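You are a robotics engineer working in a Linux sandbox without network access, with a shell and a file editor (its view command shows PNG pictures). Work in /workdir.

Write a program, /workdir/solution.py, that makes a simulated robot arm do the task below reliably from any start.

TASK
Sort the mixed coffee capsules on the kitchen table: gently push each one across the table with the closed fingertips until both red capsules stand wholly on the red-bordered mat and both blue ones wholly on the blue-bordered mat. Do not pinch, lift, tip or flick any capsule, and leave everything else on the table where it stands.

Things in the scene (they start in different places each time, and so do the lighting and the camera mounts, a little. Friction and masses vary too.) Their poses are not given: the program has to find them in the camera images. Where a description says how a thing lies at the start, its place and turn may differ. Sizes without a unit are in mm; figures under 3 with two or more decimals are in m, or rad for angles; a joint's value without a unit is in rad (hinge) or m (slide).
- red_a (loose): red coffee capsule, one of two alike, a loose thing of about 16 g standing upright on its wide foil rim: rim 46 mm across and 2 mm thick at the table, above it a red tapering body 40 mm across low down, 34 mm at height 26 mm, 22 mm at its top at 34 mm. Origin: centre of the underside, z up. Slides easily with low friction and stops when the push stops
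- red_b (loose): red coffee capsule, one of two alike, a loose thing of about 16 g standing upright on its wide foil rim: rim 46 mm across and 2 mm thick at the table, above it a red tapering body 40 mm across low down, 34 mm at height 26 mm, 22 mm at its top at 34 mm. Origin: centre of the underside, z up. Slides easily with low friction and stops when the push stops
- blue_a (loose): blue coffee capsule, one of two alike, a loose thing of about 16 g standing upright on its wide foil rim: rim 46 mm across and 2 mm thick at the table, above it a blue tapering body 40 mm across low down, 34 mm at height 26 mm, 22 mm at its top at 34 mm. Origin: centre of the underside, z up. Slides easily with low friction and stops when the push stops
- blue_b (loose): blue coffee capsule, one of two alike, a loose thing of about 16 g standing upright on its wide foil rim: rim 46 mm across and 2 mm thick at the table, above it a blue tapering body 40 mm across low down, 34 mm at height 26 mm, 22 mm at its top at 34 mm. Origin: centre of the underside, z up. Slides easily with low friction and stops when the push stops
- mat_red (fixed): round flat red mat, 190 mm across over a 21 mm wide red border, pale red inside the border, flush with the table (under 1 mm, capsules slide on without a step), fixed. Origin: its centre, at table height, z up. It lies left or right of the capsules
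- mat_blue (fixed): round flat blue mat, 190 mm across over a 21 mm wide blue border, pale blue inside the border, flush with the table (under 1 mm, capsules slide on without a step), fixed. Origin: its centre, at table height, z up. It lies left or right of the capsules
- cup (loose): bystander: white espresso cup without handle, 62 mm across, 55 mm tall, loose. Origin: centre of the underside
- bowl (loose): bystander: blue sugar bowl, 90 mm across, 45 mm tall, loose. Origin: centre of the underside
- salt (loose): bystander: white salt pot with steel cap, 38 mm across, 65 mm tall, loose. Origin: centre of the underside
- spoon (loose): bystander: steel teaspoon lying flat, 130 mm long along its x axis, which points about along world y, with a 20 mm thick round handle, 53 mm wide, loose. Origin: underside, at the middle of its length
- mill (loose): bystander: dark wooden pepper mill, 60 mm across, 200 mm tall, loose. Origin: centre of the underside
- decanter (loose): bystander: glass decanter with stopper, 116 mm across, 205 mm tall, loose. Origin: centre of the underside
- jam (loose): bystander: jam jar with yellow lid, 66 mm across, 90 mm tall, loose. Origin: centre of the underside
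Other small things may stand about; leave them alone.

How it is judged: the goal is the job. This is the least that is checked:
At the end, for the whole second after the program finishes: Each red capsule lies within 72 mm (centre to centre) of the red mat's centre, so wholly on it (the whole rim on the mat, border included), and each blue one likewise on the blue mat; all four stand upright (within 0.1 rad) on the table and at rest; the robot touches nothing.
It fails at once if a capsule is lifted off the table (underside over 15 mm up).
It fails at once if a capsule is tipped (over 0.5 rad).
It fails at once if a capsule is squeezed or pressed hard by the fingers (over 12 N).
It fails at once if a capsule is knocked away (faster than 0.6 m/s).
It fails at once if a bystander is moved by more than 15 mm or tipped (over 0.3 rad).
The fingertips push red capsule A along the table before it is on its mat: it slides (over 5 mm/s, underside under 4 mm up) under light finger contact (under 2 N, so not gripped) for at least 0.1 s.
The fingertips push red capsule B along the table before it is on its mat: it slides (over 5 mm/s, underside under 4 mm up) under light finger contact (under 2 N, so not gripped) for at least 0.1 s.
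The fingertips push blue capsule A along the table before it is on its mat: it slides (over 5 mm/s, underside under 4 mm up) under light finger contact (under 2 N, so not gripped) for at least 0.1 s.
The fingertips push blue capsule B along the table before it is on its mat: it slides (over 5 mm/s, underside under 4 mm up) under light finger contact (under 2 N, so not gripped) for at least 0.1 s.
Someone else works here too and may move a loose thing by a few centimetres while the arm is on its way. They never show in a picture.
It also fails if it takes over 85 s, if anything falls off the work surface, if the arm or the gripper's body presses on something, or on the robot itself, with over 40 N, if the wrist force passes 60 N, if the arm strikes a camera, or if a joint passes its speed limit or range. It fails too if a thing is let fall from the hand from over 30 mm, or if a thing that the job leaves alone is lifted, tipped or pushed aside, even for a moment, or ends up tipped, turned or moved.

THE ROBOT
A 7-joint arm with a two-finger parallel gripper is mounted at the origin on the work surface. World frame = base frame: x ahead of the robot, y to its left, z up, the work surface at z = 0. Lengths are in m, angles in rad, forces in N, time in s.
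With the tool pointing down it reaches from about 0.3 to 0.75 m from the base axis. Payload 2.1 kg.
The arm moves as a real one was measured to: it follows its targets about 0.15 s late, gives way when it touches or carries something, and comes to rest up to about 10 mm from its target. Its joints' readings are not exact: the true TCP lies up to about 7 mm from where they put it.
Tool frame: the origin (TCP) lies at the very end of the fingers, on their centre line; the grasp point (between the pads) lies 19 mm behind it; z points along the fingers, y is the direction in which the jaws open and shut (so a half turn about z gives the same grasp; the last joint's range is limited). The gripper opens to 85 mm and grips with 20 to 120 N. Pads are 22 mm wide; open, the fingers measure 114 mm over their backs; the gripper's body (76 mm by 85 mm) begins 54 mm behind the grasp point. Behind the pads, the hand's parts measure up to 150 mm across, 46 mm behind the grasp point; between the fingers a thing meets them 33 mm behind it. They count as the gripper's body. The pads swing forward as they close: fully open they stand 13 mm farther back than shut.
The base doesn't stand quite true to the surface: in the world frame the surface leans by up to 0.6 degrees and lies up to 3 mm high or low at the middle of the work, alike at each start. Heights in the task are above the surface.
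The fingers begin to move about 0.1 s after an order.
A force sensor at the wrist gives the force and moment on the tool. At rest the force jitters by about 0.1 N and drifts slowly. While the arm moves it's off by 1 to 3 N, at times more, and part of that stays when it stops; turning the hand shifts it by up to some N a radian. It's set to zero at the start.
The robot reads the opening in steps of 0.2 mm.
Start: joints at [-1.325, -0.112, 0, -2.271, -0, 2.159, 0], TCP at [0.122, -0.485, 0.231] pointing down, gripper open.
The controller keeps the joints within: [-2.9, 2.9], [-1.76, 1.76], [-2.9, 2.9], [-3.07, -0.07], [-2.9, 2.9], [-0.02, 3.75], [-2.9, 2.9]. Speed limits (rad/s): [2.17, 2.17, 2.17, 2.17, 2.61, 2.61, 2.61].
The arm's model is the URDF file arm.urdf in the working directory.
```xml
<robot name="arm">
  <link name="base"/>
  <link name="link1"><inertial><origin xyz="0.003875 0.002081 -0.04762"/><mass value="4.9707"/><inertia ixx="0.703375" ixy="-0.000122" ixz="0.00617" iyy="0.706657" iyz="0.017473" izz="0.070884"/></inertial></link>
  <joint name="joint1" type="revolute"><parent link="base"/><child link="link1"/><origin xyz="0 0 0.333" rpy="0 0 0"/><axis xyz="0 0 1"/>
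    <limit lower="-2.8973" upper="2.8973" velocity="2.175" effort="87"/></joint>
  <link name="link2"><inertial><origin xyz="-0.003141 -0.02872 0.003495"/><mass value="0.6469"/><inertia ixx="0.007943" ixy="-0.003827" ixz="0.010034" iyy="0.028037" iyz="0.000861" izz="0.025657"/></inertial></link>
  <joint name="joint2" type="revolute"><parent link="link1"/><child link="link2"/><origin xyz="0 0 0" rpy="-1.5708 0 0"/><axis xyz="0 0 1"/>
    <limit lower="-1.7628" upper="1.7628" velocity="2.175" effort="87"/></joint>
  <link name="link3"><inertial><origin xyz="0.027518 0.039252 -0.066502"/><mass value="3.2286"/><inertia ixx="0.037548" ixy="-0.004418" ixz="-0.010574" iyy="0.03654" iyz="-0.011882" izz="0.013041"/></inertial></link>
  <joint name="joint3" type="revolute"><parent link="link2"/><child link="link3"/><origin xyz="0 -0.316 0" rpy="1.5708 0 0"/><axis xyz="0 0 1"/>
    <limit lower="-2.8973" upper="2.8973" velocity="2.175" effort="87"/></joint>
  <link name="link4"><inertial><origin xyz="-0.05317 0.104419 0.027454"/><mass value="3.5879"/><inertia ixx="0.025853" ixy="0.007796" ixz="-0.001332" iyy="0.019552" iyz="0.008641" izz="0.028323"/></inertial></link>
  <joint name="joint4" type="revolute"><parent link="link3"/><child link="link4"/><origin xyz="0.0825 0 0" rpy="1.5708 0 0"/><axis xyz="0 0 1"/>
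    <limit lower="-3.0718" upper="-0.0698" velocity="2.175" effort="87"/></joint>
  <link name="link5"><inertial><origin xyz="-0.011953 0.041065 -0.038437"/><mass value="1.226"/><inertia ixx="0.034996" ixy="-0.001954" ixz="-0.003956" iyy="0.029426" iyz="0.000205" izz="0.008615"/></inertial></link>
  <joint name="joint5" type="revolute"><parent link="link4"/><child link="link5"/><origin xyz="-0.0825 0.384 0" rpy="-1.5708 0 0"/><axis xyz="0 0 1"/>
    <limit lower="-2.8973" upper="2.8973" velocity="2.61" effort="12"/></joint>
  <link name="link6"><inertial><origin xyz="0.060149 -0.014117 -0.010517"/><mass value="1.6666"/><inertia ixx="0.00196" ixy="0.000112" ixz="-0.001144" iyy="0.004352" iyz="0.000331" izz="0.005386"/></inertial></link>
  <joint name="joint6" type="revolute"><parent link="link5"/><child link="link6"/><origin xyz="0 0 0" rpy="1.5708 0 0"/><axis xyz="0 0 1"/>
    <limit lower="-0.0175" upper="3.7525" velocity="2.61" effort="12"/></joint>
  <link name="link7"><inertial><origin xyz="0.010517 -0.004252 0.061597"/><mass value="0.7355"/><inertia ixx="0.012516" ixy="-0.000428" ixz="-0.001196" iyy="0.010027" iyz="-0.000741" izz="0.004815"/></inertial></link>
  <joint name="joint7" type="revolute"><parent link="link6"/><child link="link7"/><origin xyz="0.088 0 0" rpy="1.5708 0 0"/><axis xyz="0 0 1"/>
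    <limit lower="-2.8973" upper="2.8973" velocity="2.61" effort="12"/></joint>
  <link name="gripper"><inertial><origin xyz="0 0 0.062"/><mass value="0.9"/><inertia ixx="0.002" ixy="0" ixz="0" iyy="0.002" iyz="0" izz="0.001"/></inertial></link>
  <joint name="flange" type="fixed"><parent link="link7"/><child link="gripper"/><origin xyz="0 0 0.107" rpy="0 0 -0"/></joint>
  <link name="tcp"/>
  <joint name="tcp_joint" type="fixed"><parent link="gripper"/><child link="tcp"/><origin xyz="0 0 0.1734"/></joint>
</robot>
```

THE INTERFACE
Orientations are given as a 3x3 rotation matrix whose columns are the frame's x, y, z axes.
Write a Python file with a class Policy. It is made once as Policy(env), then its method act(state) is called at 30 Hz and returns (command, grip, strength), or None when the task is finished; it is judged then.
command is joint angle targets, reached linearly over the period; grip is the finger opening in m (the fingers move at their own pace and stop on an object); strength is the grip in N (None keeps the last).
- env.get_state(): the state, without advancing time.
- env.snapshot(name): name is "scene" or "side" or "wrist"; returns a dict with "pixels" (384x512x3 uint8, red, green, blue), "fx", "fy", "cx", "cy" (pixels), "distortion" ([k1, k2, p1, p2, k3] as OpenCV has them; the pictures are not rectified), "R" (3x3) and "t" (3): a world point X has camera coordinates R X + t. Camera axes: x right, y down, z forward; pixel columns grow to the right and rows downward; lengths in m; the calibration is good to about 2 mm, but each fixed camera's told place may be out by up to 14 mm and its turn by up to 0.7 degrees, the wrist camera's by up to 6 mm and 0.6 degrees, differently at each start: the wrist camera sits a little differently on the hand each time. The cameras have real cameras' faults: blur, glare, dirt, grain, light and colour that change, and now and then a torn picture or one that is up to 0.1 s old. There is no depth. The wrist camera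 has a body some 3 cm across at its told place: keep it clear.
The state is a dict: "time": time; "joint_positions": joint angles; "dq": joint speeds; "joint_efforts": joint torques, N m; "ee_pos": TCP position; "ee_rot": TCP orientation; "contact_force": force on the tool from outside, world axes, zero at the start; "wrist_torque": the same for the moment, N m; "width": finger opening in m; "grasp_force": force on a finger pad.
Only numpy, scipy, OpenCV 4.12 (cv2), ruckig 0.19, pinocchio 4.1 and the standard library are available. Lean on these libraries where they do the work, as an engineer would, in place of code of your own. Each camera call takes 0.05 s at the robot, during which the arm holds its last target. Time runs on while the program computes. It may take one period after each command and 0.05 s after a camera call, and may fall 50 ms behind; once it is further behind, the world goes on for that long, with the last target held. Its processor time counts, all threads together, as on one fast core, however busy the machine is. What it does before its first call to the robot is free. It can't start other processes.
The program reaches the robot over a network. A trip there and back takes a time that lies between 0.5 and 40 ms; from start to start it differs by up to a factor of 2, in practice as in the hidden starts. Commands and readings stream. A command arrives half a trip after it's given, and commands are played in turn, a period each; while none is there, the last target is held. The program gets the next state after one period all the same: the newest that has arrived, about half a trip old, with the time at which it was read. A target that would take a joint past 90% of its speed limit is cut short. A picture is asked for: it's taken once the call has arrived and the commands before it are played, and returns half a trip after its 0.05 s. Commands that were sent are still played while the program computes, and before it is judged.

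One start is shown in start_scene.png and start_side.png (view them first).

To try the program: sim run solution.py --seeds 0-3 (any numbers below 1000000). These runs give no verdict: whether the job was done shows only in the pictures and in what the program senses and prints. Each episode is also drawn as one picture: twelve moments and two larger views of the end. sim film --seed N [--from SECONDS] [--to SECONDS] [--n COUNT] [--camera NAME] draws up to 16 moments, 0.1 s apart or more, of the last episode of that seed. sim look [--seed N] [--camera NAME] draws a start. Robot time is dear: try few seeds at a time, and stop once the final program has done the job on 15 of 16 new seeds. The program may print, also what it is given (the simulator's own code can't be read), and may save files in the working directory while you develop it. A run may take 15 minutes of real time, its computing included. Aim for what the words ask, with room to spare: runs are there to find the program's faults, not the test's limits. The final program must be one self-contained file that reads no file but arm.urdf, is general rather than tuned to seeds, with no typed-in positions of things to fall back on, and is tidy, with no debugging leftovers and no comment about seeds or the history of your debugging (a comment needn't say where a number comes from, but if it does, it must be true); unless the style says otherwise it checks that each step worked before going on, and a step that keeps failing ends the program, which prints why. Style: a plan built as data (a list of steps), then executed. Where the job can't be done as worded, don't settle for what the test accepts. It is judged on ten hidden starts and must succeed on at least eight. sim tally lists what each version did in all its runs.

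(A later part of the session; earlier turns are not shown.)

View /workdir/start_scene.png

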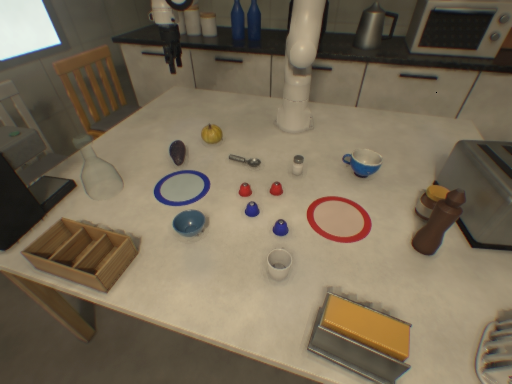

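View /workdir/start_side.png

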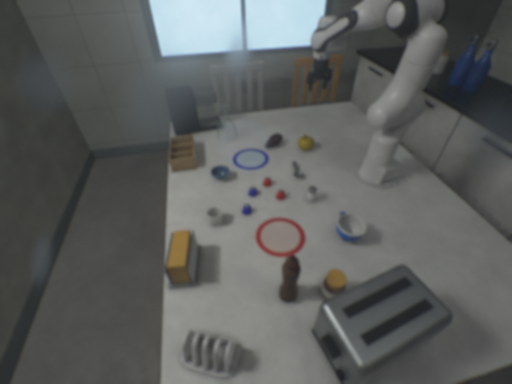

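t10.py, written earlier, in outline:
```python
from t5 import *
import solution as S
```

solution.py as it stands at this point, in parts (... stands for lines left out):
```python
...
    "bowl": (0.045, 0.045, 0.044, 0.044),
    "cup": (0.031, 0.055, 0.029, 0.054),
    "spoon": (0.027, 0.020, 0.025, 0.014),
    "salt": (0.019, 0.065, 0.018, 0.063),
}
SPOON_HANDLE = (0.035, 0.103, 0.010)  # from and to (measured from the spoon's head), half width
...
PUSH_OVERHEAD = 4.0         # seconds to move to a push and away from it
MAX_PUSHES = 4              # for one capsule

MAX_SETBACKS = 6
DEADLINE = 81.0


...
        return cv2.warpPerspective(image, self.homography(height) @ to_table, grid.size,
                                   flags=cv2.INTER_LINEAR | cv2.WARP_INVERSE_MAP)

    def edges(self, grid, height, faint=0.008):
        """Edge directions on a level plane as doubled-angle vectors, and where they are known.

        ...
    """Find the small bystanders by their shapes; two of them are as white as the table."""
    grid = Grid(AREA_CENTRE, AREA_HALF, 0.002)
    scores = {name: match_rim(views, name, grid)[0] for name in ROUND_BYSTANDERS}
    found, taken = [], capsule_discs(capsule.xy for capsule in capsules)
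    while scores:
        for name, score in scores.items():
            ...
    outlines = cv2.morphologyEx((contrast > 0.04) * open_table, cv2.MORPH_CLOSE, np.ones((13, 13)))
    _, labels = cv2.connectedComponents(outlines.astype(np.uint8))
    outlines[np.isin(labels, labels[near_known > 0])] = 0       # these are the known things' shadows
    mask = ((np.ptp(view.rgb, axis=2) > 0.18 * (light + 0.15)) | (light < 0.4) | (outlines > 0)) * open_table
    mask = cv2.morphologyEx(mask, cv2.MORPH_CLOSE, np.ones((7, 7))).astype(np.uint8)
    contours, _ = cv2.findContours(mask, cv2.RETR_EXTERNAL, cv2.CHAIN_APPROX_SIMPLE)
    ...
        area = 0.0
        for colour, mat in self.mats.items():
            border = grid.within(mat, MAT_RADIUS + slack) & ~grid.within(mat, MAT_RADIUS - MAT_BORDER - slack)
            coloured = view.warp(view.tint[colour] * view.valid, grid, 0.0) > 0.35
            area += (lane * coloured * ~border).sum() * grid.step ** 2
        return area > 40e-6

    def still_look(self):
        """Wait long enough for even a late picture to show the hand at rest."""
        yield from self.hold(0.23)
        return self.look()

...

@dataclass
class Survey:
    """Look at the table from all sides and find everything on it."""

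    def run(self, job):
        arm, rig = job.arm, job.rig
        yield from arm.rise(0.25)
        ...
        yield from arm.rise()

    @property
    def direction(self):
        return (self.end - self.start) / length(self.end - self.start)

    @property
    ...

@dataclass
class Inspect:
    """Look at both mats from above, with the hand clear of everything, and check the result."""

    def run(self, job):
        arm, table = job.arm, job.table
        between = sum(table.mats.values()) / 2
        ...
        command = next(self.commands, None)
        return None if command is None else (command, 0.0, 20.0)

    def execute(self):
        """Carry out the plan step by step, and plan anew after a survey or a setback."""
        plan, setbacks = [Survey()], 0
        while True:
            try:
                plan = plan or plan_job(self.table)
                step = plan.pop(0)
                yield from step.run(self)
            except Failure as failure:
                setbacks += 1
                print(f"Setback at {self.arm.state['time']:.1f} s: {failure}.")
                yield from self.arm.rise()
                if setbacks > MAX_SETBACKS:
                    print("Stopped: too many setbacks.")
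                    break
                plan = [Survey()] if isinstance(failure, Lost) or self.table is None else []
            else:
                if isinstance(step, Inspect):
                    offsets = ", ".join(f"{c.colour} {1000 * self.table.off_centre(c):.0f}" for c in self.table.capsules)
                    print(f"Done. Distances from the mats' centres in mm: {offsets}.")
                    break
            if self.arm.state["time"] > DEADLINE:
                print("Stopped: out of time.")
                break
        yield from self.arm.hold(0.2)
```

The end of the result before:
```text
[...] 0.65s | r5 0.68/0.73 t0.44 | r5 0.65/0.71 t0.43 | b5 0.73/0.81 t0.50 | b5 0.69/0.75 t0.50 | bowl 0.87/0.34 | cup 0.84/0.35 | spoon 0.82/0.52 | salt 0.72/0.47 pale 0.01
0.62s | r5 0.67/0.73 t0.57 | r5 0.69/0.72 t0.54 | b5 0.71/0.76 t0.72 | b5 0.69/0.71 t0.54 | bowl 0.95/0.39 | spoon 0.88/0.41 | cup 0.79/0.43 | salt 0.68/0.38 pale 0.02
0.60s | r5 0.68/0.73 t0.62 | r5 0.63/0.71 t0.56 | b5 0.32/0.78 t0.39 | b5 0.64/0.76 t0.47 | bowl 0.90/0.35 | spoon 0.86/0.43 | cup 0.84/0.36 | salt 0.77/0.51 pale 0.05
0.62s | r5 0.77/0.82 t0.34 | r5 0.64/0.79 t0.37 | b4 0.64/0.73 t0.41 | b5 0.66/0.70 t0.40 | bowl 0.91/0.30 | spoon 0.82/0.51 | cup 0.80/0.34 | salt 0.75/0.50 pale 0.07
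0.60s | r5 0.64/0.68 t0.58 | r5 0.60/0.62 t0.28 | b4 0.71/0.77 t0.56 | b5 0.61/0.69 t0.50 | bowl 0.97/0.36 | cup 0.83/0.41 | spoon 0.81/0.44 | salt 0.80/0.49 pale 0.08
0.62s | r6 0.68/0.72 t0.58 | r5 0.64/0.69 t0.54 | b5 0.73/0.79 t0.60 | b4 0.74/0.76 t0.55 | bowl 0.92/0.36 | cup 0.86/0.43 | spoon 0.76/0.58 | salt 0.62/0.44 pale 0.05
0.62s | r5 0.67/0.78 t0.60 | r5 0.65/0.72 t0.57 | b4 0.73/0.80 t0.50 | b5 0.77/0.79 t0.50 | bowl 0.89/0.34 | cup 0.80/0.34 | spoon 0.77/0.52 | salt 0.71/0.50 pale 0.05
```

```bash
cd /workdir; cat > t11.py <<'E'
from t10 import *
tiles=[]
for rig,V,rest in surveys():
    T=Table(V,calibrate(rig,V)); g=Grid(AREA_CENTRE,AREA_HALF,.002); D=T.known_discs(); b=[b for b in T.bystanders if b.name=='salt'][0]
    s=match_rim(V,'salt',g)[0]
    for x,y,r,h in D: s[g.within((x,y),r+.012)]=-1
    p,m=g.peak(s); o=[]
    for r,h in ((.016,.063),(.017,.063),(.018,.060),(.018,.063),(.018,.066),(.019,.063),(.019,.058)):
        keep=ROUND_BYSTANDERS['salt']; ROUND_BYSTANDERS['salt']=(.019,.065,r,h); gg=Grid(b.xy,.04,.002); o.append(match_rim(V,'salt',gg)[0].max()); ROUND_BYSTANDERS['salt']=keep
    print(b.xy*1e3,p*1e3,round(float(m),2),np.array(o)*100,'clutter dist',round(length(T.clutter[:,:2]-p).min()*1e3))
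E
python t11.py
```

```text
[378.4 141.7] [601.6 411.2] 0.3 [71.5 73.5 72.3 71.2 67.6 66.  69. ] clutter dist 14
[389.5 110.5] [294.8 246.3] 0.47 [72.4 74.  72.2 72.8 72.9 69.  75.3] clutter dist 6
[373.3 142.4] [ 816.  -213.9] 0.41 [67.5 69.9 69.2 68.5 64.9 64.3 65.7] clutter dist 43
[378.5  74.1] [295.4 246.1] 0.48 [76.9 79.1 78.6 78.8 75.1 73.6 76.2] clutter dist 6
[377.8 143.5] [289.3 346.8] 0.5 [75.4 76.2 74.1 73.6 69.2 68.1 70.2] clutter dist 10
[377.9 143.7] [294.1 245.2] 0.47 [73.5 74.6 73.4 72.5 67.7 67.3 69.4] clutter dist 7
[373.7 141.9] [ 833.6 -318.2] 0.38 [66.9 68.6 68.  67.5 64.4 63.4 64.8] clutter dist 44
[378.9  73.7] [294.4 245.8] 0.51 [73.8 77.7 77.  78.1 76.4 73.3 73.3] clutter dist 7
[353.8 104.8] [302.6 344.5] 0.5 [69.3 75.  74.5 76.5 75.1 74.5 77.6] clutter dist 6
[320.5  88.5] [ 816.8 -256. ] 0.49 [79.3 82.4 80.6 80.9 76.3 73.  71.3] clutter dist 33
[374.  43.] [295.4 245.3] 0.44 [62.5 65.8 62.2 63.3 62.1 56.6 54.3] clutter dist 7
[376.8  97.8] [294.2 245.3] 0.5 [70.8 73.5 70.6 72.  70.  67.  65.4] clutter dist 7
```

```bash
cd /workdir; python - <<'E'
s=open('solution.py').read()
def rep(a,b):
    global s
    assert s.count(a)==1,a
    s=s.replace(a,b)
rep('"salt": (0.019, 0.065, 0.018, 0.063)','"salt": (0.019, 0.065, 0.017, 0.062)')
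rep("""    found, taken = [], capsule_discs""","""    colourfulness = merged(views, [view.colourfulness() for view in views], grid, ROUND_BYSTANDERS["salt"][3])
    scores["salt"] -= np.maximum(grid.ring_mean(colourfulness, 0.0, 0.015) - 0.1, 0)
    found, taken = [], capsule_discs""")
rep("""    def edges(self""","""    def colourfulness(self):
        r, g, b = cv2.split(self.rgb)
        return (cv2.max(cv2.max(r, g), b) - cv2.min(cv2.min(r, g), b)) / ((r + g + b) / 3 + 0.15)

    def edges(self""")
rep("(np.ptp(view.rgb, axis=2) > 0.18 * (light + 0.15))","(view.colourfulness() > 0.18)")
rep("grid, 0.0) > 0.35","grid, 0.0) > 0.24")
rep("self.hold(0.23)","self.hold(0.3)")
rep("MAX_SETBACKS = 6\nDEADLINE = 81.0","MAX_SETBACKS = 4            # in a row, without a push that worked\nTIME_LIMIT = 84.0")
rep('''    """Look at the table from all sides and find everything on it."""
''','''    """Look at the table from all sides and find everything on it."""
    duration = 11.0
''')
rep('''and check the result."""
''','''and check the result."""
    duration = 4.5
''')
rep('''    @property
    def direction(self):''','''    @property
    def duration(self):
        return PUSH_OVERHEAD + length(self.end - self.start) / PUSH_SPEED

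    @property
    def direction(self):''')
a=s.index("    def execute(self)")
s=s[:a]+'''    def execute(self):
        print((yield from self.follow_plan()))
        yield from self.arm.hold(0.2)

    def follow_plan(self):
        """Carry out the plan step by step, planning anew after a survey or a setback; returns the outcome."""
        plan, setbacks = [Survey()], 0
        while True:
            try:
                plan = plan or plan_job(self.table)
                step = plan.pop(0)
                if self.arm.state["time"] + step.duration > TIME_LIMIT:
                    return f"Stopped: no time is left for the next step ({type(step).__name__})."
                yield from step.run(self)
            except Failure as failure:
                setbacks += 1
                print(f"Setback at {self.arm.state['time']:.1f} s: {failure}.")
                yield from self.arm.rise()
                if setbacks == MAX_SETBACKS:
                    return f"Stopped after {setbacks} setbacks in a row: {failure}."
                plan = [Survey()] if isinstance(failure, Lost) or isinstance(step, Survey) else []
                continue
            if isinstance(step, Push):
                setbacks = 0
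            elif isinstance(step, Inspect):
                offsets = ", ".join(f"{c.colour} {1000 * self.table.off_centre(c):.0f}" for c in self.table.capsules)
                return f"Done. Distances from the mats' centres in mm: {offsets}."
'''
open('solution.py','w').write(s)
E
OMP_NUM_THREADS=1 python t10.py | cut -c90-; cat solution.py
```

```text
 | bowl 0.90/0.32 | spoon 0.84/0.43 | cup 0.79/0.37 | salt 0.75/0.34 pale 0.04
 | spoon 0.84/0.50 | cup 0.79/0.33 | salt 0.73/0.46 | bowl 0.66/0.33 pale 0.00
 | bowl 0.95/0.38 | spoon 0.86/0.41 | cup 0.78/0.43 | salt 0.69/0.40 pale 0.01
 | bowl 0.89/0.33 | spoon 0.86/0.46 | cup 0.84/0.32 | salt 0.78/0.48 pale 0.06
 | bowl 0.87/0.31 | cup 0.83/0.38 | spoon 0.83/0.53 | salt 0.76/0.50 pale 0.00
 | bowl 0.87/0.34 | cup 0.84/0.35 | spoon 0.82/0.52 | salt 0.75/0.50 pale 0.01
 | bowl 0.95/0.39 | spoon 0.88/0.41 | cup 0.79/0.43 | salt 0.68/0.40 pale 0.02
 | bowl 0.90/0.35 | spoon 0.86/0.43 | cup 0.84/0.36 | salt 0.77/0.53 pale 0.05
 | bowl 0.91/0.30 | spoon 0.82/0.51 | cup 0.80/0.34 | salt 0.73/0.51 pale 0.07
 | bowl 0.97/0.36 | cup 0.83/0.41 | salt 0.83/0.45 | spoon 0.81/0.44 pale 0.08
 | bowl 0.92/0.36 | cup 0.86/0.43 | spoon 0.76/0.58 | salt 0.64/0.45 pale 0.05
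 | bowl 0.89/0.34 | cup 0.80/0.34 | spoon 0.77/0.52 | salt 0.72/0.50 pale 0.05
"""Sort coffee capsules onto their mats by pushing them with the closed fingertips.

The wrist camera surveys the table from several sides. The two mats serve as a
calibration target for the camera mount, the joint readings and the table plane.
The job is then planned as a list of straight pushes. Each push is checked
against a fresh picture before the hand goes down, is steered by the camera and
is checked again when it ends; if anything differs, the rest is planned anew.

Positions on the table are (x, y) in the world frame; heights are above the table.
"""
from dataclasses import dataclass

import cv2
import numpy as np
import pinocchio as pin
from ruckig import InputParameter, Ruckig, Synchronization, Trajectory
from scipy.optimize import least_squares

cv2.setNumThreads(1)

DT = 1 / 30
COLOURS = ("red", "blue")

# Things
MAT_RADIUS, MAT_BORDER = 0.095, 0.021
CAPSULE_RADIUS, CAPSULE_HEIGHT = 0.023, 0.034
# How a capsule looks in the pictures: (height, radius) of its coloured body and of the bare spot on its top
CAPSULE_PROFILE = ((0.0, 0.022), (0.002, 0.022), (0.002, 0.020), (0.026, 0.0155), (0.036, 0.011))
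CAPSULE_SPOT = (0.036, 0.008)
ROUND_BYSTANDERS = {  # name: radius, height, radius and height of the rim that shows best
    "bowl": (0.045, 0.045, 0.044, 0.044),
    "cup": (0.031, 0.055, 0.029, 0.054),
    "spoon": (0.027, 0.020, 0.025, 0.014),
    "salt": (0.019, 0.065, 0.017, 0.062),
}
SPOON_HANDLE = (0.035, 0.103, 0.010)  # from and to (measured from the spoon's head), half width

# The part of the table within reach, and the views that cover it: TCP, point aimed at, yaw
AREA_CENTRE, AREA_HALF = np.array([0.55, 0.0]), np.array([0.29, 0.42])
SURVEY_VIEWS = (
    ((0.45, -0.36, 0.32), (0.53, -0.35), -1.3),
    ((0.46, -0.20, 0.30), (0.53, -0.13), -1.3),
    ((0.43, -0.06, 0.33), (0.47, -0.02), 0.0),
    ((0.65, -0.08, 0.32), (0.61, -0.03), 0.0),
    ((0.62, 0.11, 0.33), (0.57, 0.04), 0.3),
    ((0.48, 0.19, 0.30), (0.52, 0.12), 1.4),
)

# Half of the closed hand's outline as the wrist camera sees it: tool (y, z) on the plane x = -0.011
HAND_OUTLINE = ((0.008, -0.003), (0.009, -0.013), (0.015, -0.013), (0.017, -0.039), (0.033, -0.039),
                (0.068, -0.082), (0.068, -0.110))

GOOD_MATCH = 0.4

# Pushing
TIP_HEIGHT = 0.014          # of the fingertips while they push
TRAVEL_HEIGHT = 0.09
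CONTACT = 0.030             # from the TCP to the centre of a capsule that touches the finger's back
STANDOFF = 0.041            # the same as the hand goes down
PUSH_SPEED, CAREFUL_SPEED, PUSH_ACCELERATION = 0.09, 0.05, 0.15
LOOK_EVERY = 10             # control periods between pictures during a push
FORCE_LIMIT = 7.0           # change of the wrist force that means the hand has met something

# Planning
REACH = (0.32, 0.775)
GOAL_RINGS = (0.032, 0.042, 0.052)      # pushes end this far from the mat's centre, leaving room for two
HOME_RADIUS = 0.062         # a capsule this near is left alone; up to 0.072 it is wholly on the mat
MIN_CLEARANCE = 0.005
PUSH_OVERHEAD = 4.0         # seconds to move to a push and away from it
MAX_PUSHES = 4              # for one capsule

MAX_SETBACKS = 4            # in a row, without a push that worked
TIME_LIMIT = 84.0


class Failure(Exception):
    """A step did not do what it was meant to."""


class Lost(Failure):
    """A failure after which the table has to be surveyed again."""


def unit(angle):
    return np.stack([np.cos(angle), np.sin(angle)], -1)


def left_of(direction):
    return np.stack([-direction[..., 1], direction[..., 0]], -1)


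def length(vector):
    return np.linalg.norm(vector, axis=-1)


# ---------------------------------------------------------------- geometry

class Rig:
    """The arm's kinematics with the corrections that the survey finds."""

    def __init__(self):
        self.model = pin.buildModelFromUrdf("arm.urdf")
        self.data = self.model.createData()
        self.tcp = self.model.getFrameId("tcp")
        self.told_mount = None            # from the tool's frame to the wrist camera's, as told
        self.mount = np.zeros(6)          # shift and turn of the wrist camera, in its own frame
        self.plane = np.zeros(3)          # the table's two slopes and its height
        self.joint_offsets = np.zeros(7)

    def told_pose(self, q):
        pin.framesForwardKinematics(self.model, self.data, q)
        return self.data.oMf[self.tcp].homogeneous

    def pose(self, q):
        """The TCP's pose, with z counted from the table, for the joint readings q."""
        shear = np.eye(4)
        shear[2, :2] = -self.plane[:2]
        shear[2, 3] = self.plane[:2] @ AREA_CENTRE - self.plane[2]
        return shear @ self.told_pose(q + self.joint_offsets)

    def jacobian(self, q, frame):
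        return pin.computeFrameJacobian(self.model, self.data, q, frame, pin.LOCAL_WORLD_ALIGNED)

    def solve(self, position, rotation, q):
        """Joint readings for a TCP pose, near q and with the elbow joint 3 left as it is."""
        q, free = q.copy(), [0, 1, 3, 4, 5, 6]
        for _ in range(60):
            turn = rotation @ self.told_pose(q + self.joint_offsets)[:3, :3].T
            error = np.r_[position - self.pose(q)[:3, 3], pin.log3(turn)]
            if np.abs(error).max() < 1e-6:
                break
            q[free] += np.clip(np.linalg.solve(self.jacobian(q, self.tcp)[:, free], error), -0.2, 0.2)
        else:
            raise Failure(f"the hand cannot reach {np.round(position, 3)}")
        if np.any(q < self.model.lowerPositionLimit + 0.08) or np.any(q > self.model.upperPositionLimit - 0.08):
            raise Failure(f"a joint would near its limit at {np.round(position, 3)}")
        return q


def hand_rotation(yaw, axis=(0.0, 0.0, -1.0)):
    z = np.divide(axis, length(axis))
    x = np.r_[unit(yaw), 0.0]
    x -= z * (x @ z)
    x /= length(x)
    return np.c_[x, np.cross(z, x), z]


class Grid:
    """A raster on the table: columns run along x, rows along y."""

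    def __init__(self, centre, half, step):
        cells = np.round(np.broadcast_to(half, 2) / step).astype(int)
        self.step, self.origin = step, centre - cells * step
        self.size = tuple(int(n) for n in 2 * cells + 1)
        self.points = self.origin + step * np.dstack(np.meshgrid(*map(np.arange, self.size)))

    def within(self, centre, radius):
        offset = self.points - centre
        return offset[..., 0] ** 2 + offset[..., 1] ** 2 <= radius ** 2

    def cells(self, xy):
        return (xy - self.origin) / self.step

    def peak(self, score):
        """The place of the highest score, refined between cells, and that score."""
        row, col = np.unravel_index(np.argmax(score), score.shape)
        place = self.points[row, col].copy()
        for axis, line in enumerate((score[row, max(col - 1, 0):col + 2], score[max(row - 1, 0):row + 2, col])):
            if len(line) == 3 and np.isfinite(line).all() and line[0] + line[2] < 2 * line[1]:
                place[axis] += self.step * (line[0] - line[2]) / (2 * (line[0] + line[2] - 2 * line[1]))
        return place, score[row, col]

    def kernel_offsets(self, radius):
        span = np.arange(-int(radius / self.step) - 1, int(radius / self.step) + 2) * self.step
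        return np.dstack(np.meshgrid(span, span))

    def ring_mean(self, image, inner, outer):
        distance = length(self.kernel_offsets(outer))
        ring = (distance >= inner) & (distance <= outer)
        return correlate(image, ring / ring.sum())


def correlate(image, kernel):
    return cv2.filter2D(image.astype(np.float32), -1, kernel.astype(np.float32), borderType=cv2.BORDER_CONSTANT)


def sample(image, pixels):
    return cv2.remap(image, pixels.astype(np.float32), None, cv2.INTER_LINEAR)


def fill_hull(image, pixels, value):
    cv2.fillConvexPoly(image, cv2.convexHull(np.round(pixels * 16).astype(np.int32)), value, shift=4)


# ---------------------------------------------------------------- perception

def camera_from_tool(shot, tool_pose):
    return np.r_[np.c_[shot["R"], shot["t"]], [[0, 0, 0, 1]]] @ tool_pose


class View:
    """One wrist picture, undistorted and white-balanced, and the camera that took it."""

    def __init__(self, shot, q, rig):
        self.rig, self.q = rig, q
        self.K = np.array([[shot["fx"], 0, shot["cx"]], [0, shot["fy"], shot["cy"]], [0, 0, 1]])
        self.since_reading = np.linalg.inv(camera_from_tool(shot, rig.told_pose(q))) @ rig.told_mount
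        rgb = cv2.undistort(np.ascontiguousarray(shot["pixels"]), self.K, np.asarray(shot["distortion"], float))
        white = np.maximum(np.median(rgb[20:230:6, ::6].reshape(-1, 3), axis=0), 1.0)
        self.rgb = cv2.GaussianBlur(cv2.transform(rgb.astype(np.float32), np.diag(1 / white)), (0, 0), 0.7)
        r, g, b = cv2.split(self.rgb)
        light = (r + g + b) / 3 + 0.15
        excess = {"red": r - np.maximum(g, b), "blue": b - g - np.maximum(g - r, 0)}    # teal is not blue
        self.tint = {colour: np.maximum(excess[colour] / light, -0.05) for colour in COLOURS}
        self.set_camera()
        self.mask_hand(2)

    def set_camera(self):
        turn = cv2.Rodrigues(self.rig.mount[3:])[0]
        self.from_tool = self.K @ (turn @ self.rig.told_mount[:3] + np.c_[np.zeros((3, 3)), self.rig.mount[:3]])
        self.hand = self.rig.pose(self.q) @ self.since_reading
        self.P = self.from_tool @ np.linalg.inv(self.hand)
        self.eye = -np.linalg.solve(self.P[:, :3], self.P[:, 3])

    def mask_hand(self, margin):
        outline = np.array([(-0.011, side * y, z, 1.0) for side in (1, -1) for y, z in HAND_OUTLINE[::side]])
        pixels = outline @ self.from_tool.T
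        hand = np.zeros(self.rgb.shape[:2], np.uint8)
        cv2.fillPoly(hand, [np.round(pixels[:, :2] / pixels[:, 2:]).astype(np.int32)], 1)
        hand[[0, -1]], hand[:, [0, -1]] = 1, 1
        self.valid = 1 - cv2.dilate(hand, np.ones((2 * margin + 1,) * 2)).astype(np.float32)

    def homography(self, height):
        return np.c_[self.P[:, :2], self.P[:, 2] * height + self.P[:, 3]]

    def project(self, xy, height):
        return self._apply(self.homography(height), xy)

    def on_table(self, pixels):
        return self._apply(np.linalg.inv(self.homography(0.0)), pixels)

    @staticmethod
    def _apply(homography, points):
        mapped = points @ homography[:, :2].T + homography[:, 2]
        return mapped[..., :2] / mapped[..., 2:]

    def warp(self, image, grid, height):
        """The image as it falls on a level plane at the given height."""
        to_table = np.array([[grid.step, 0, grid.origin[0]], [0, grid.step, grid.origin[1]], [0, 0, 1]])
        return cv2.warpPerspective(image, self.homography(height) @ to_table, grid.size,
                                   flags=cv2.INTER_LINEAR | cv2.WARP_INVERSE_MAP)

    def colourfulness(self):
        r, g, b = cv2.split(self.rgb)
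        return (cv2.max(cv2.max(r, g), b) - cv2.min(cv2.min(r, g), b)) / ((r + g + b) / 3 + 0.15)

    def edges(self, grid, height, faint=0.008):
        """Edge directions on a level plane as doubled-angle vectors, and where they are known.

        A vector's length nears 1 once the contrast per cell is well over `faint`."""
        log = np.log(self.warp(self.rgb, grid, height) + 0.1)
        gx, gy = (cv2.Sobel(log, -1, *order, scale=1 / 8) for order in ((1, 0), (0, 1)))
        xx, yy, xy = (cv2.transform(a * b, np.full((1, 3), 1 / 3)) for a, b in ((gx, gx), (gy, gy), (gx, gy)))
        known = cv2.erode(self.warp(self.valid, grid, height), None)
        return np.dstack([xx - yy, 2 * xy]) * (known / (xx + yy + faint ** 2))[..., None], known


def merged(views, images, grid, height):
    """The mean of one image from each view, laid on a level plane."""
    total = sum(view.warp(image * view.valid, grid, height) for view, image in zip(views, images))
    return total / (sum(view.warp(view.valid, grid, height) for view in views) + 0.3)


def merged_edges(views, grid, height, faint=0.008):
    """Mean edge vectors and the number of views: only edges at this height line up."""
    fields, known = zip(*(view.edges(grid, height, faint) for view in views))
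    count = sum(known)
    return sum(fields) / np.maximum(count, min(len(views), 2))[..., None], count


def find_mat(views, colour):
    grid = Grid(AREA_CENTRE, AREA_HALF, 0.003)
    tint = merged(views, [view.tint[colour] for view in views], grid, 0.0)
    return grid.peak(grid.ring_mean(tint, MAT_RADIUS - MAT_BORDER, MAT_RADIUS)
                     - grid.ring_mean(tint, MAT_RADIUS + 0.005, MAT_RADIUS + 0.025))[0]


def border_pixels(view, colour, centre):
    """Pixels on the middle line of a mat's border."""
    rays, radii = unit(np.arange(0, 2 * np.pi, 0.07)), np.arange(0.058, 0.112, 0.0005)
    pixels = view.project(centre + rays[:, None] * radii[:, None], 0.0)
    seen = sample(view.valid, pixels).min(axis=1) > 0.99
    points = []
    for ray, profile in zip(rays[seen], sample(view.tint[colour], pixels)[seen]):
        top, ends = profile.argmax(), np.array([profile[:6].mean(), profile[-6:].mean()])
        if profile[top] - ends.max() < 0.12 or not 8 < top < len(profile) - 8:
            continue
        half = (profile[top] + ends) / 2
        i = np.nonzero(profile[:top] < half[0])[0][-1]
        j = np.nonzero(profile[top:] < half[1])[0][0] + top
        inner = np.interp(half[0], profile[[i, i + 1]], radii[[i, i + 1]])
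        outer = np.interp(half[1], profile[[j, j - 1]], radii[[j, j - 1]])
        if abs(outer - inner - MAT_BORDER) < 0.004:
            points.append(centre + ray * (inner + outer) / 2)
    return view.project(np.reshape(points, (-1, 2)), 0.0)


def calibrate(rig, views):
    """Adjust the rig until all views agree on the two mats; returns the mats' centres."""
    for view in views:
        view.mask_hand(14)
    centres = np.array([find_mat(views, colour) for colour in COLOURS])
    sightings = [(view, i, border_pixels(view, colour, centres[i]))
                 for view in views for i, colour in enumerate(COLOURS)]
    for i, colour in enumerate(COLOURS):
< truncated lines 328-674 >
...keep] < best_cost) & inside]
        first_in_cell = np.unique(np.round(routes[keep, -1] / 0.015), axis=0, return_index=True)[1]
        keep = keep[np.sort(first_in_cell)[:150]]
        if len(keep) == 0:
            break
        routes, costs = routes[keep], costs[keep]
    return best_cost, best


def plan_job(table):
    """The steps that finish the job. The capsule with the easiest way goes first, making room for the rest."""
    places = {capsule: capsule.xy for capsule in table.capsules}
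    waiting = [capsule for capsule in table.capsules if table.off_centre(capsule) > HOME_RADIUS]
    steps = []
    while waiting:
        options = []
        for capsule in waiting:
            mat = table.mats[capsule.colour]
            away_from_twin = mat - places[table.twin(capsule)]
            wish = mat + 0.035 * away_from_twin / max(length(away_from_twin), 1e-9)
            discs = table.obstacles(xy for other, xy in places.items() if other is not capsule)
            cost, route = plan_route(places[capsule], mat, wish, discs)
            options.append((cost - length(wish - places[capsule]) / PUSH_SPEED, capsule, route))
        _, capsule, route = min(options, key=lambda option: option[0])
        if route is None:
            if steps:
                return steps + [Survey()]
            raise Lost("no capsule has a free way to its mat")
        steps += [Push(capsule, start, end) for start, end in zip(route, route[1:])]
        places[capsule] = route[-1]
        waiting.remove(capsule)
    return steps + [Inspect()]


# ---------------------------------------------------------------- motion

class Arm:
    """Moves the arm. The moves are generators that yield one joint command each period."""

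    # The arm acts like springs and dampers on the flange and on each joint, with dry friction.
    # These values, fitted to a recorded motion, are used to cancel its lag and its dead band.
    FLANGE_STIFFNESS = np.repeat([650.0, 13.0], 3)
    FLANGE_DAMPING = np.repeat([37.0, 2.0], 3)
    JOINT_STIFFNESS = np.array([24.0, 26.0, 50.0, 12.0, 38.0, 27.0, 11.0])
    JOINT_DAMPING = np.array([4.5, 5.3, 5.6, 4.6, 4.1, 2.8, 1.3])
    FRICTION = 0.8 * np.array([0.8, 1.4, 0.75, 0.5, 0.9, 0.85, 0.37])
    DELAY = 0.11

    def __init__(self, env, rig):
        self.env, self.rig = env, rig
        self.state = env.get_state()
        self.q = np.array(self.state["joint_positions"], float)
        self.flange = rig.model.getFrameId("gripper")
        self.speed, self.integral = np.zeros(7), np.zeros(7)
        self.history = [(self.state["time"], self.q)]
        self.position = self.yaw = None     # where the hand is sent while it points straight down
        self.resting_force = None           # set while any contact is to stop the move

    def command(self, q):
        now = self.state["time"]
        if self.resting_force is not None:
            change = self.state["contact_force"] - self.resting_force
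            if length(change) > FORCE_LIMIT:
                raise Lost("the hand met something")
            self.resting_force = self.resting_force + 0.01 * change
        self.history = self.history[-10:] + [(now, q)]
        times, targets = zip(*self.history)
        due = np.array([np.interp(now - self.DELAY, times, joint) for joint in np.transpose(targets)])
        error = np.clip(due - self.state["joint_positions"], -0.02, 0.02)
        self.integral = np.clip(self.integral + 1.5 * error * DT, -0.04, 0.04)
        speed = (q - self.q) / DT
        acceleration = np.clip((speed - self.speed) / DT, -5, 5)
        self.q, self.speed = q, speed

        J = self.rig.jacobian(q, self.flange)
        stiffness = J.T @ (self.FLANGE_STIFFNESS[:, None] * J) + np.diag(self.JOINT_STIFFNESS)
        torque = (J.T @ (self.FLANGE_DAMPING * (J @ speed)) + self.JOINT_DAMPING * speed
                  + pin.crba(self.rig.model, self.rig.data, q) @ acceleration
                  + self.FRICTION * np.tanh((speed + 4 * error) / 0.02))
        return q + np.linalg.solve(stiffness, torque) + 0.4 * error + self.integral

    def command_hand(self, position, yaw):
        command = self.command(self.rig.solve(position, hand_rotation(yaw), self.q))
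        self.position, self.yaw = position, yaw
        return command

    @staticmethod
    def path(start, end, speeds, accelerations):
        """Points a period apart on a smooth straight line from rest to rest."""
        n = len(start)
        request, trajectory = InputParameter(n), Trajectory(n)
        request.current_position, request.target_position = list(start), list(end)
        request.max_velocity, request.max_acceleration = list(speeds), list(accelerations)
        request.max_jerk = [8 * a for a in accelerations]
        request.synchronization = Synchronization.Phase
        Ruckig(n).calculate(request, trajectory)
        for t in np.arange(DT, trajectory.duration + DT, DT):
            yield np.array(trajectory.at_time(min(t, trajectory.duration))[0])

    def move_joints(self, position, rotation):
        goal = self.rig.solve(position, rotation, self.q)
        self.position = self.yaw = None
        for q in self.path(self.q, goal, [1.1] * 4 + [1.4] * 3, [3.0] * 4 + [4.0] * 3):
            yield self.command(q)

    def move_hand(self, position, yaw=None, speed=0.35, acceleration=1.0):
        goal = np.r_[position, self.yaw if yaw is None else yaw]
        for point in self.path(np.r_[self.position, self.yaw], goal, [speed] * 3 + [1.3], [acceleration] * 3 + [3.5]):
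            yield self.command_hand(point[:3], point[3])

    def travel(self, xy, height, yaw):
        """Rise to the height if need be, then go over to a place with the hand pointing down."""
        position = np.r_[xy, height]
        if self.position is None:
            yield from self.move_joints(position, hand_rotation(yaw))
            self.position, self.yaw = position, yaw
        else:
            yield from self.rise(height)
            yield from self.move_hand(position, yaw)

    def rise(self, height=TRAVEL_HEIGHT):
        self.resting_force = None
        if self.position is not None and self.position[2] < height:
            yield from self.move_hand(np.r_[self.position[:2], height])

    def hold(self, seconds):
        for _ in range(round(seconds / DT)):
            yield self.command(self.q)

    def look(self):
        shot = self.env.snapshot("wrist")
        return View(shot, np.array(self.env.get_state()["joint_positions"]), self.rig)

    def still_look(self):
        """Wait long enough for even a late picture to show the hand at rest."""
        yield from self.hold(0.3)
        return self.look()


# ---------------------------------------------------------------- steps

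@dataclass
class Survey:
    """Look at the table from all sides and find everything on it."""
    duration = 11.0

    def run(self, job):
        arm, rig = job.arm, job.rig
        yield from arm.rise(0.25)
        views = []
        for position, aim, yaw in SURVEY_VIEWS:
            yield from arm.move_joints(np.array(position), hand_rotation(yaw, np.r_[aim, 0.0] - position))
            views.append((yield from arm.still_look()))
        if arm.state["width"] > 0.003:
            raise Failure("the fingers did not close")
        job.table = Table(views, calibrate(rig, views))


@dataclass
class Push:
    """Push a capsule along a straight line with the back of one finger."""
    capsule: Capsule
    start: np.ndarray
    end: np.ndarray

    def run(self, job):
        arm, table = job.arm, job.table
        yield from self.go_above(arm, table)
        gap = self.check(table, (yield from arm.still_look()))
        yield from self.go_down(arm)
        self.check(table, (yield from arm.still_look()))
        yield from self.slide(arm, table, PUSH_SPEED if gap > 0.010 else CAREFUL_SPEED)
        yield from arm.move_hand(arm.position - np.r_[0.007 * self.direction, 0.0])
        if self.capsule not in table.update_capsules((yield from arm.still_look())):
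            raise Lost(f"the {self.capsule.colour} capsule is not at the fingertips after its push")
        if length(self.capsule.xy - self.end) > 0.012:
            raise Failure(f"the push of a {self.capsule.colour} capsule ended early or astray")
        yield from arm.rise()

    @property
    def duration(self):
        return PUSH_OVERHEAD + length(self.end - self.start) / PUSH_SPEED

    @property
    def direction(self):
        return (self.end - self.start) / length(self.end - self.start)

    @property
    def behind(self):
        return self.start - STANDOFF * self.direction

    def yaw_near(self, yaw):
        """The yaw nearest the given one that turns the back of a finger along the push."""
        across = np.arctan2(self.direction[1], self.direction[0]) + np.pi / 2
        return yaw + (across - yaw + np.pi / 2) % np.pi - np.pi / 2

    def go_above(self, arm, table):
        self.start = self.capsule.xy
        discs = table.obstacles_for(self.capsule)
        way = np.linspace(arm.rig.pose(arm.q)[:2, 3], self.behind, 20)
        near = length(way[:, None] - discs[:, :2]).min(axis=0) < discs[:, 2] + 0.07
        height = max(TRAVEL_HEIGHT, discs[near, 3].max(initial=0.0) + 0.025)
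        x, y = (self.behind + self.end) / 2
        outward = np.clip(1.5 * np.arctan2(y, x), -0.8, 0.8)    # this keeps the camera on the base's side
        yield from arm.travel(self.behind, height, self.yaw_near(outward))
        if height > TRAVEL_HEIGHT + 0.005:
            yield from arm.move_hand(np.r_[self.behind, TRAVEL_HEIGHT])

    def check(self, table, view):
        """Make sure from a still picture that the push can be made as planned; returns its clearance."""
        table.update_bystanders(view)
        if self.capsule not in table.update_capsules(view):
            raise Lost(f"the {self.capsule.colour} capsule to be pushed is not in view")
        if length(self.capsule.xy - self.start) > 0.005:
            raise Failure(f"the {self.capsule.colour} capsule to be pushed has been moved")
        self.start = self.capsule.xy
        gap = clearance(self.start, self.end, table.obstacles_for(self.capsule))[0]
        if gap < MIN_CLEARANCE - 0.002:
            raise Failure(f"the way of the {self.capsule.colour} capsule is no longer free")
        if table.stray_capsule(view, self.behind, self.end, 0.005):
            raise Lost("a capsule has strayed into the way")
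        return gap

    def go_down(self, arm):
        arm.resting_force = np.array(arm.state["contact_force"])
        yield from arm.move_hand(np.r_[self.behind, TIP_HEIGHT], self.yaw_near(arm.yaw), speed=0.13, acceleration=0.5)

    def slide(self, arm, table, top_speed):
        """Keep the finger centred on the capsule, and turn it so as to hold the capsule on its line."""
        line, yaw = self.direction, arm.yaw
        heading = np.arctan2(line[1], line[0])
        seat = arm.position[:2] + CONTACT * line    # where a capsule centred on the finger stands
        speed = turn = wanted_turn = sidestep = 0.0
        periods = misses = 0
        while (to_go := (self.end - seat) @ line) > 0.0005:
            periods += 1
            if periods % LOOK_EVERY == 0:
                view = arm.look()
                face = unit(heading + turn)
                expected = view.hand[:2, 3] + CONTACT * face
                place, shown, match = table.locate(view, self.capsule, expected, 0.016)
                if shown > 0.3 and match > GOOD_MATCH:
                    misses, self.capsule.xy = 0, place
                    sidestep = 0.7 * (place - expected) @ left_of(face)
                    wanted_turn = np.clip(-(place - self.start) @ left_of(line) / 0.07, -0.15, 0.15)
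                else:
                    misses, self.capsule.xy = misses + 1, expected
                ahead = self.capsule.xy + line * min(to_go, 0.1)
                if misses > 2 or abs(sidestep) > 0.008 or table.stray_capsule(view, self.capsule.xy, ahead, 0.012):
                    return
            speed = min(speed + PUSH_ACCELERATION * DT, top_speed, np.sqrt(2 * PUSH_ACCELERATION * to_go))
            turn += np.clip(wanted_turn - turn, -0.25 * DT, 0.25 * DT)
            shift = np.clip(sidestep, -0.012 * DT, 0.012 * DT)
            sidestep -= shift
            face = unit(heading + turn)
            seat = seat + face * speed * DT + left_of(face) * shift
            yield arm.command_hand(np.r_[seat - CONTACT * face, TIP_HEIGHT], yaw + turn)
        self.capsule.xy = seat


@dataclass
class Inspect:
    """Look at both mats from above, with the hand clear of everything, and check the result."""
    duration = 4.5

    def run(self, job):
        arm, table = job.arm, job.table
        between = sum(table.mats.values()) / 2
        yield from arm.travel(between + (0.04, 0.0), 0.28, 0.0)
        if len(table.update_capsules((yield from arm.still_look()))) < len(table.capsules):
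            raise Lost("not all capsules show in the last picture")
        if any(table.off_centre(capsule) > HOME_RADIUS for capsule in table.capsules):
            raise Failure("a capsule is not well on its mat")


class Policy:
    def __init__(self, env):
        self.rig = Rig()
        self.arm = Arm(env, self.rig)
        self.rig.told_mount = camera_from_tool(env.snapshot("wrist"), self.rig.told_pose(self.arm.q))
        self.table = None
        self.commands = self.execute()

    def act(self, state):
        self.arm.state = state
        command = next(self.commands, None)
        return None if command is None else (command, 0.0, 20.0)

    def execute(self):
        print((yield from self.follow_plan()))
        yield from self.arm.hold(0.2)

    def follow_plan(self):
        """Carry out the plan step by step, planning anew after a survey or a setback; returns the outcome."""
        plan, setbacks = [Survey()], 0
        while True:
            try:
                plan = plan or plan_job(self.table)
                step = plan.pop(0)
                if self.arm.state["time"] + step.duration > TIME_LIMIT:
                    return f"Stopped: no time is left for the next step ({type(step).__name__})."
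                yield from step.run(self)
            except Failure as failure:
                setbacks += 1
                print(f"Setback at {self.arm.state['time']:.1f} s: {failure}.")
                yield from self.arm.rise()
                if setbacks == MAX_SETBACKS:
                    return f"Stopped after {setbacks} setbacks in a row: {failure}."
                plan = [Survey()] if isinstance(failure, Lost) or isinstance(step, Survey) else []
                continue
            if isinstance(step, Push):
                setbacks = 0
            elif isinstance(step, Inspect):
                offsets = ", ".join(f"{c.colour} {1000 * self.table.off_centre(c):.0f}" for c in self.table.capsules)
                return f"Done. Distances from the mats' centres in mm: {offsets}."
```

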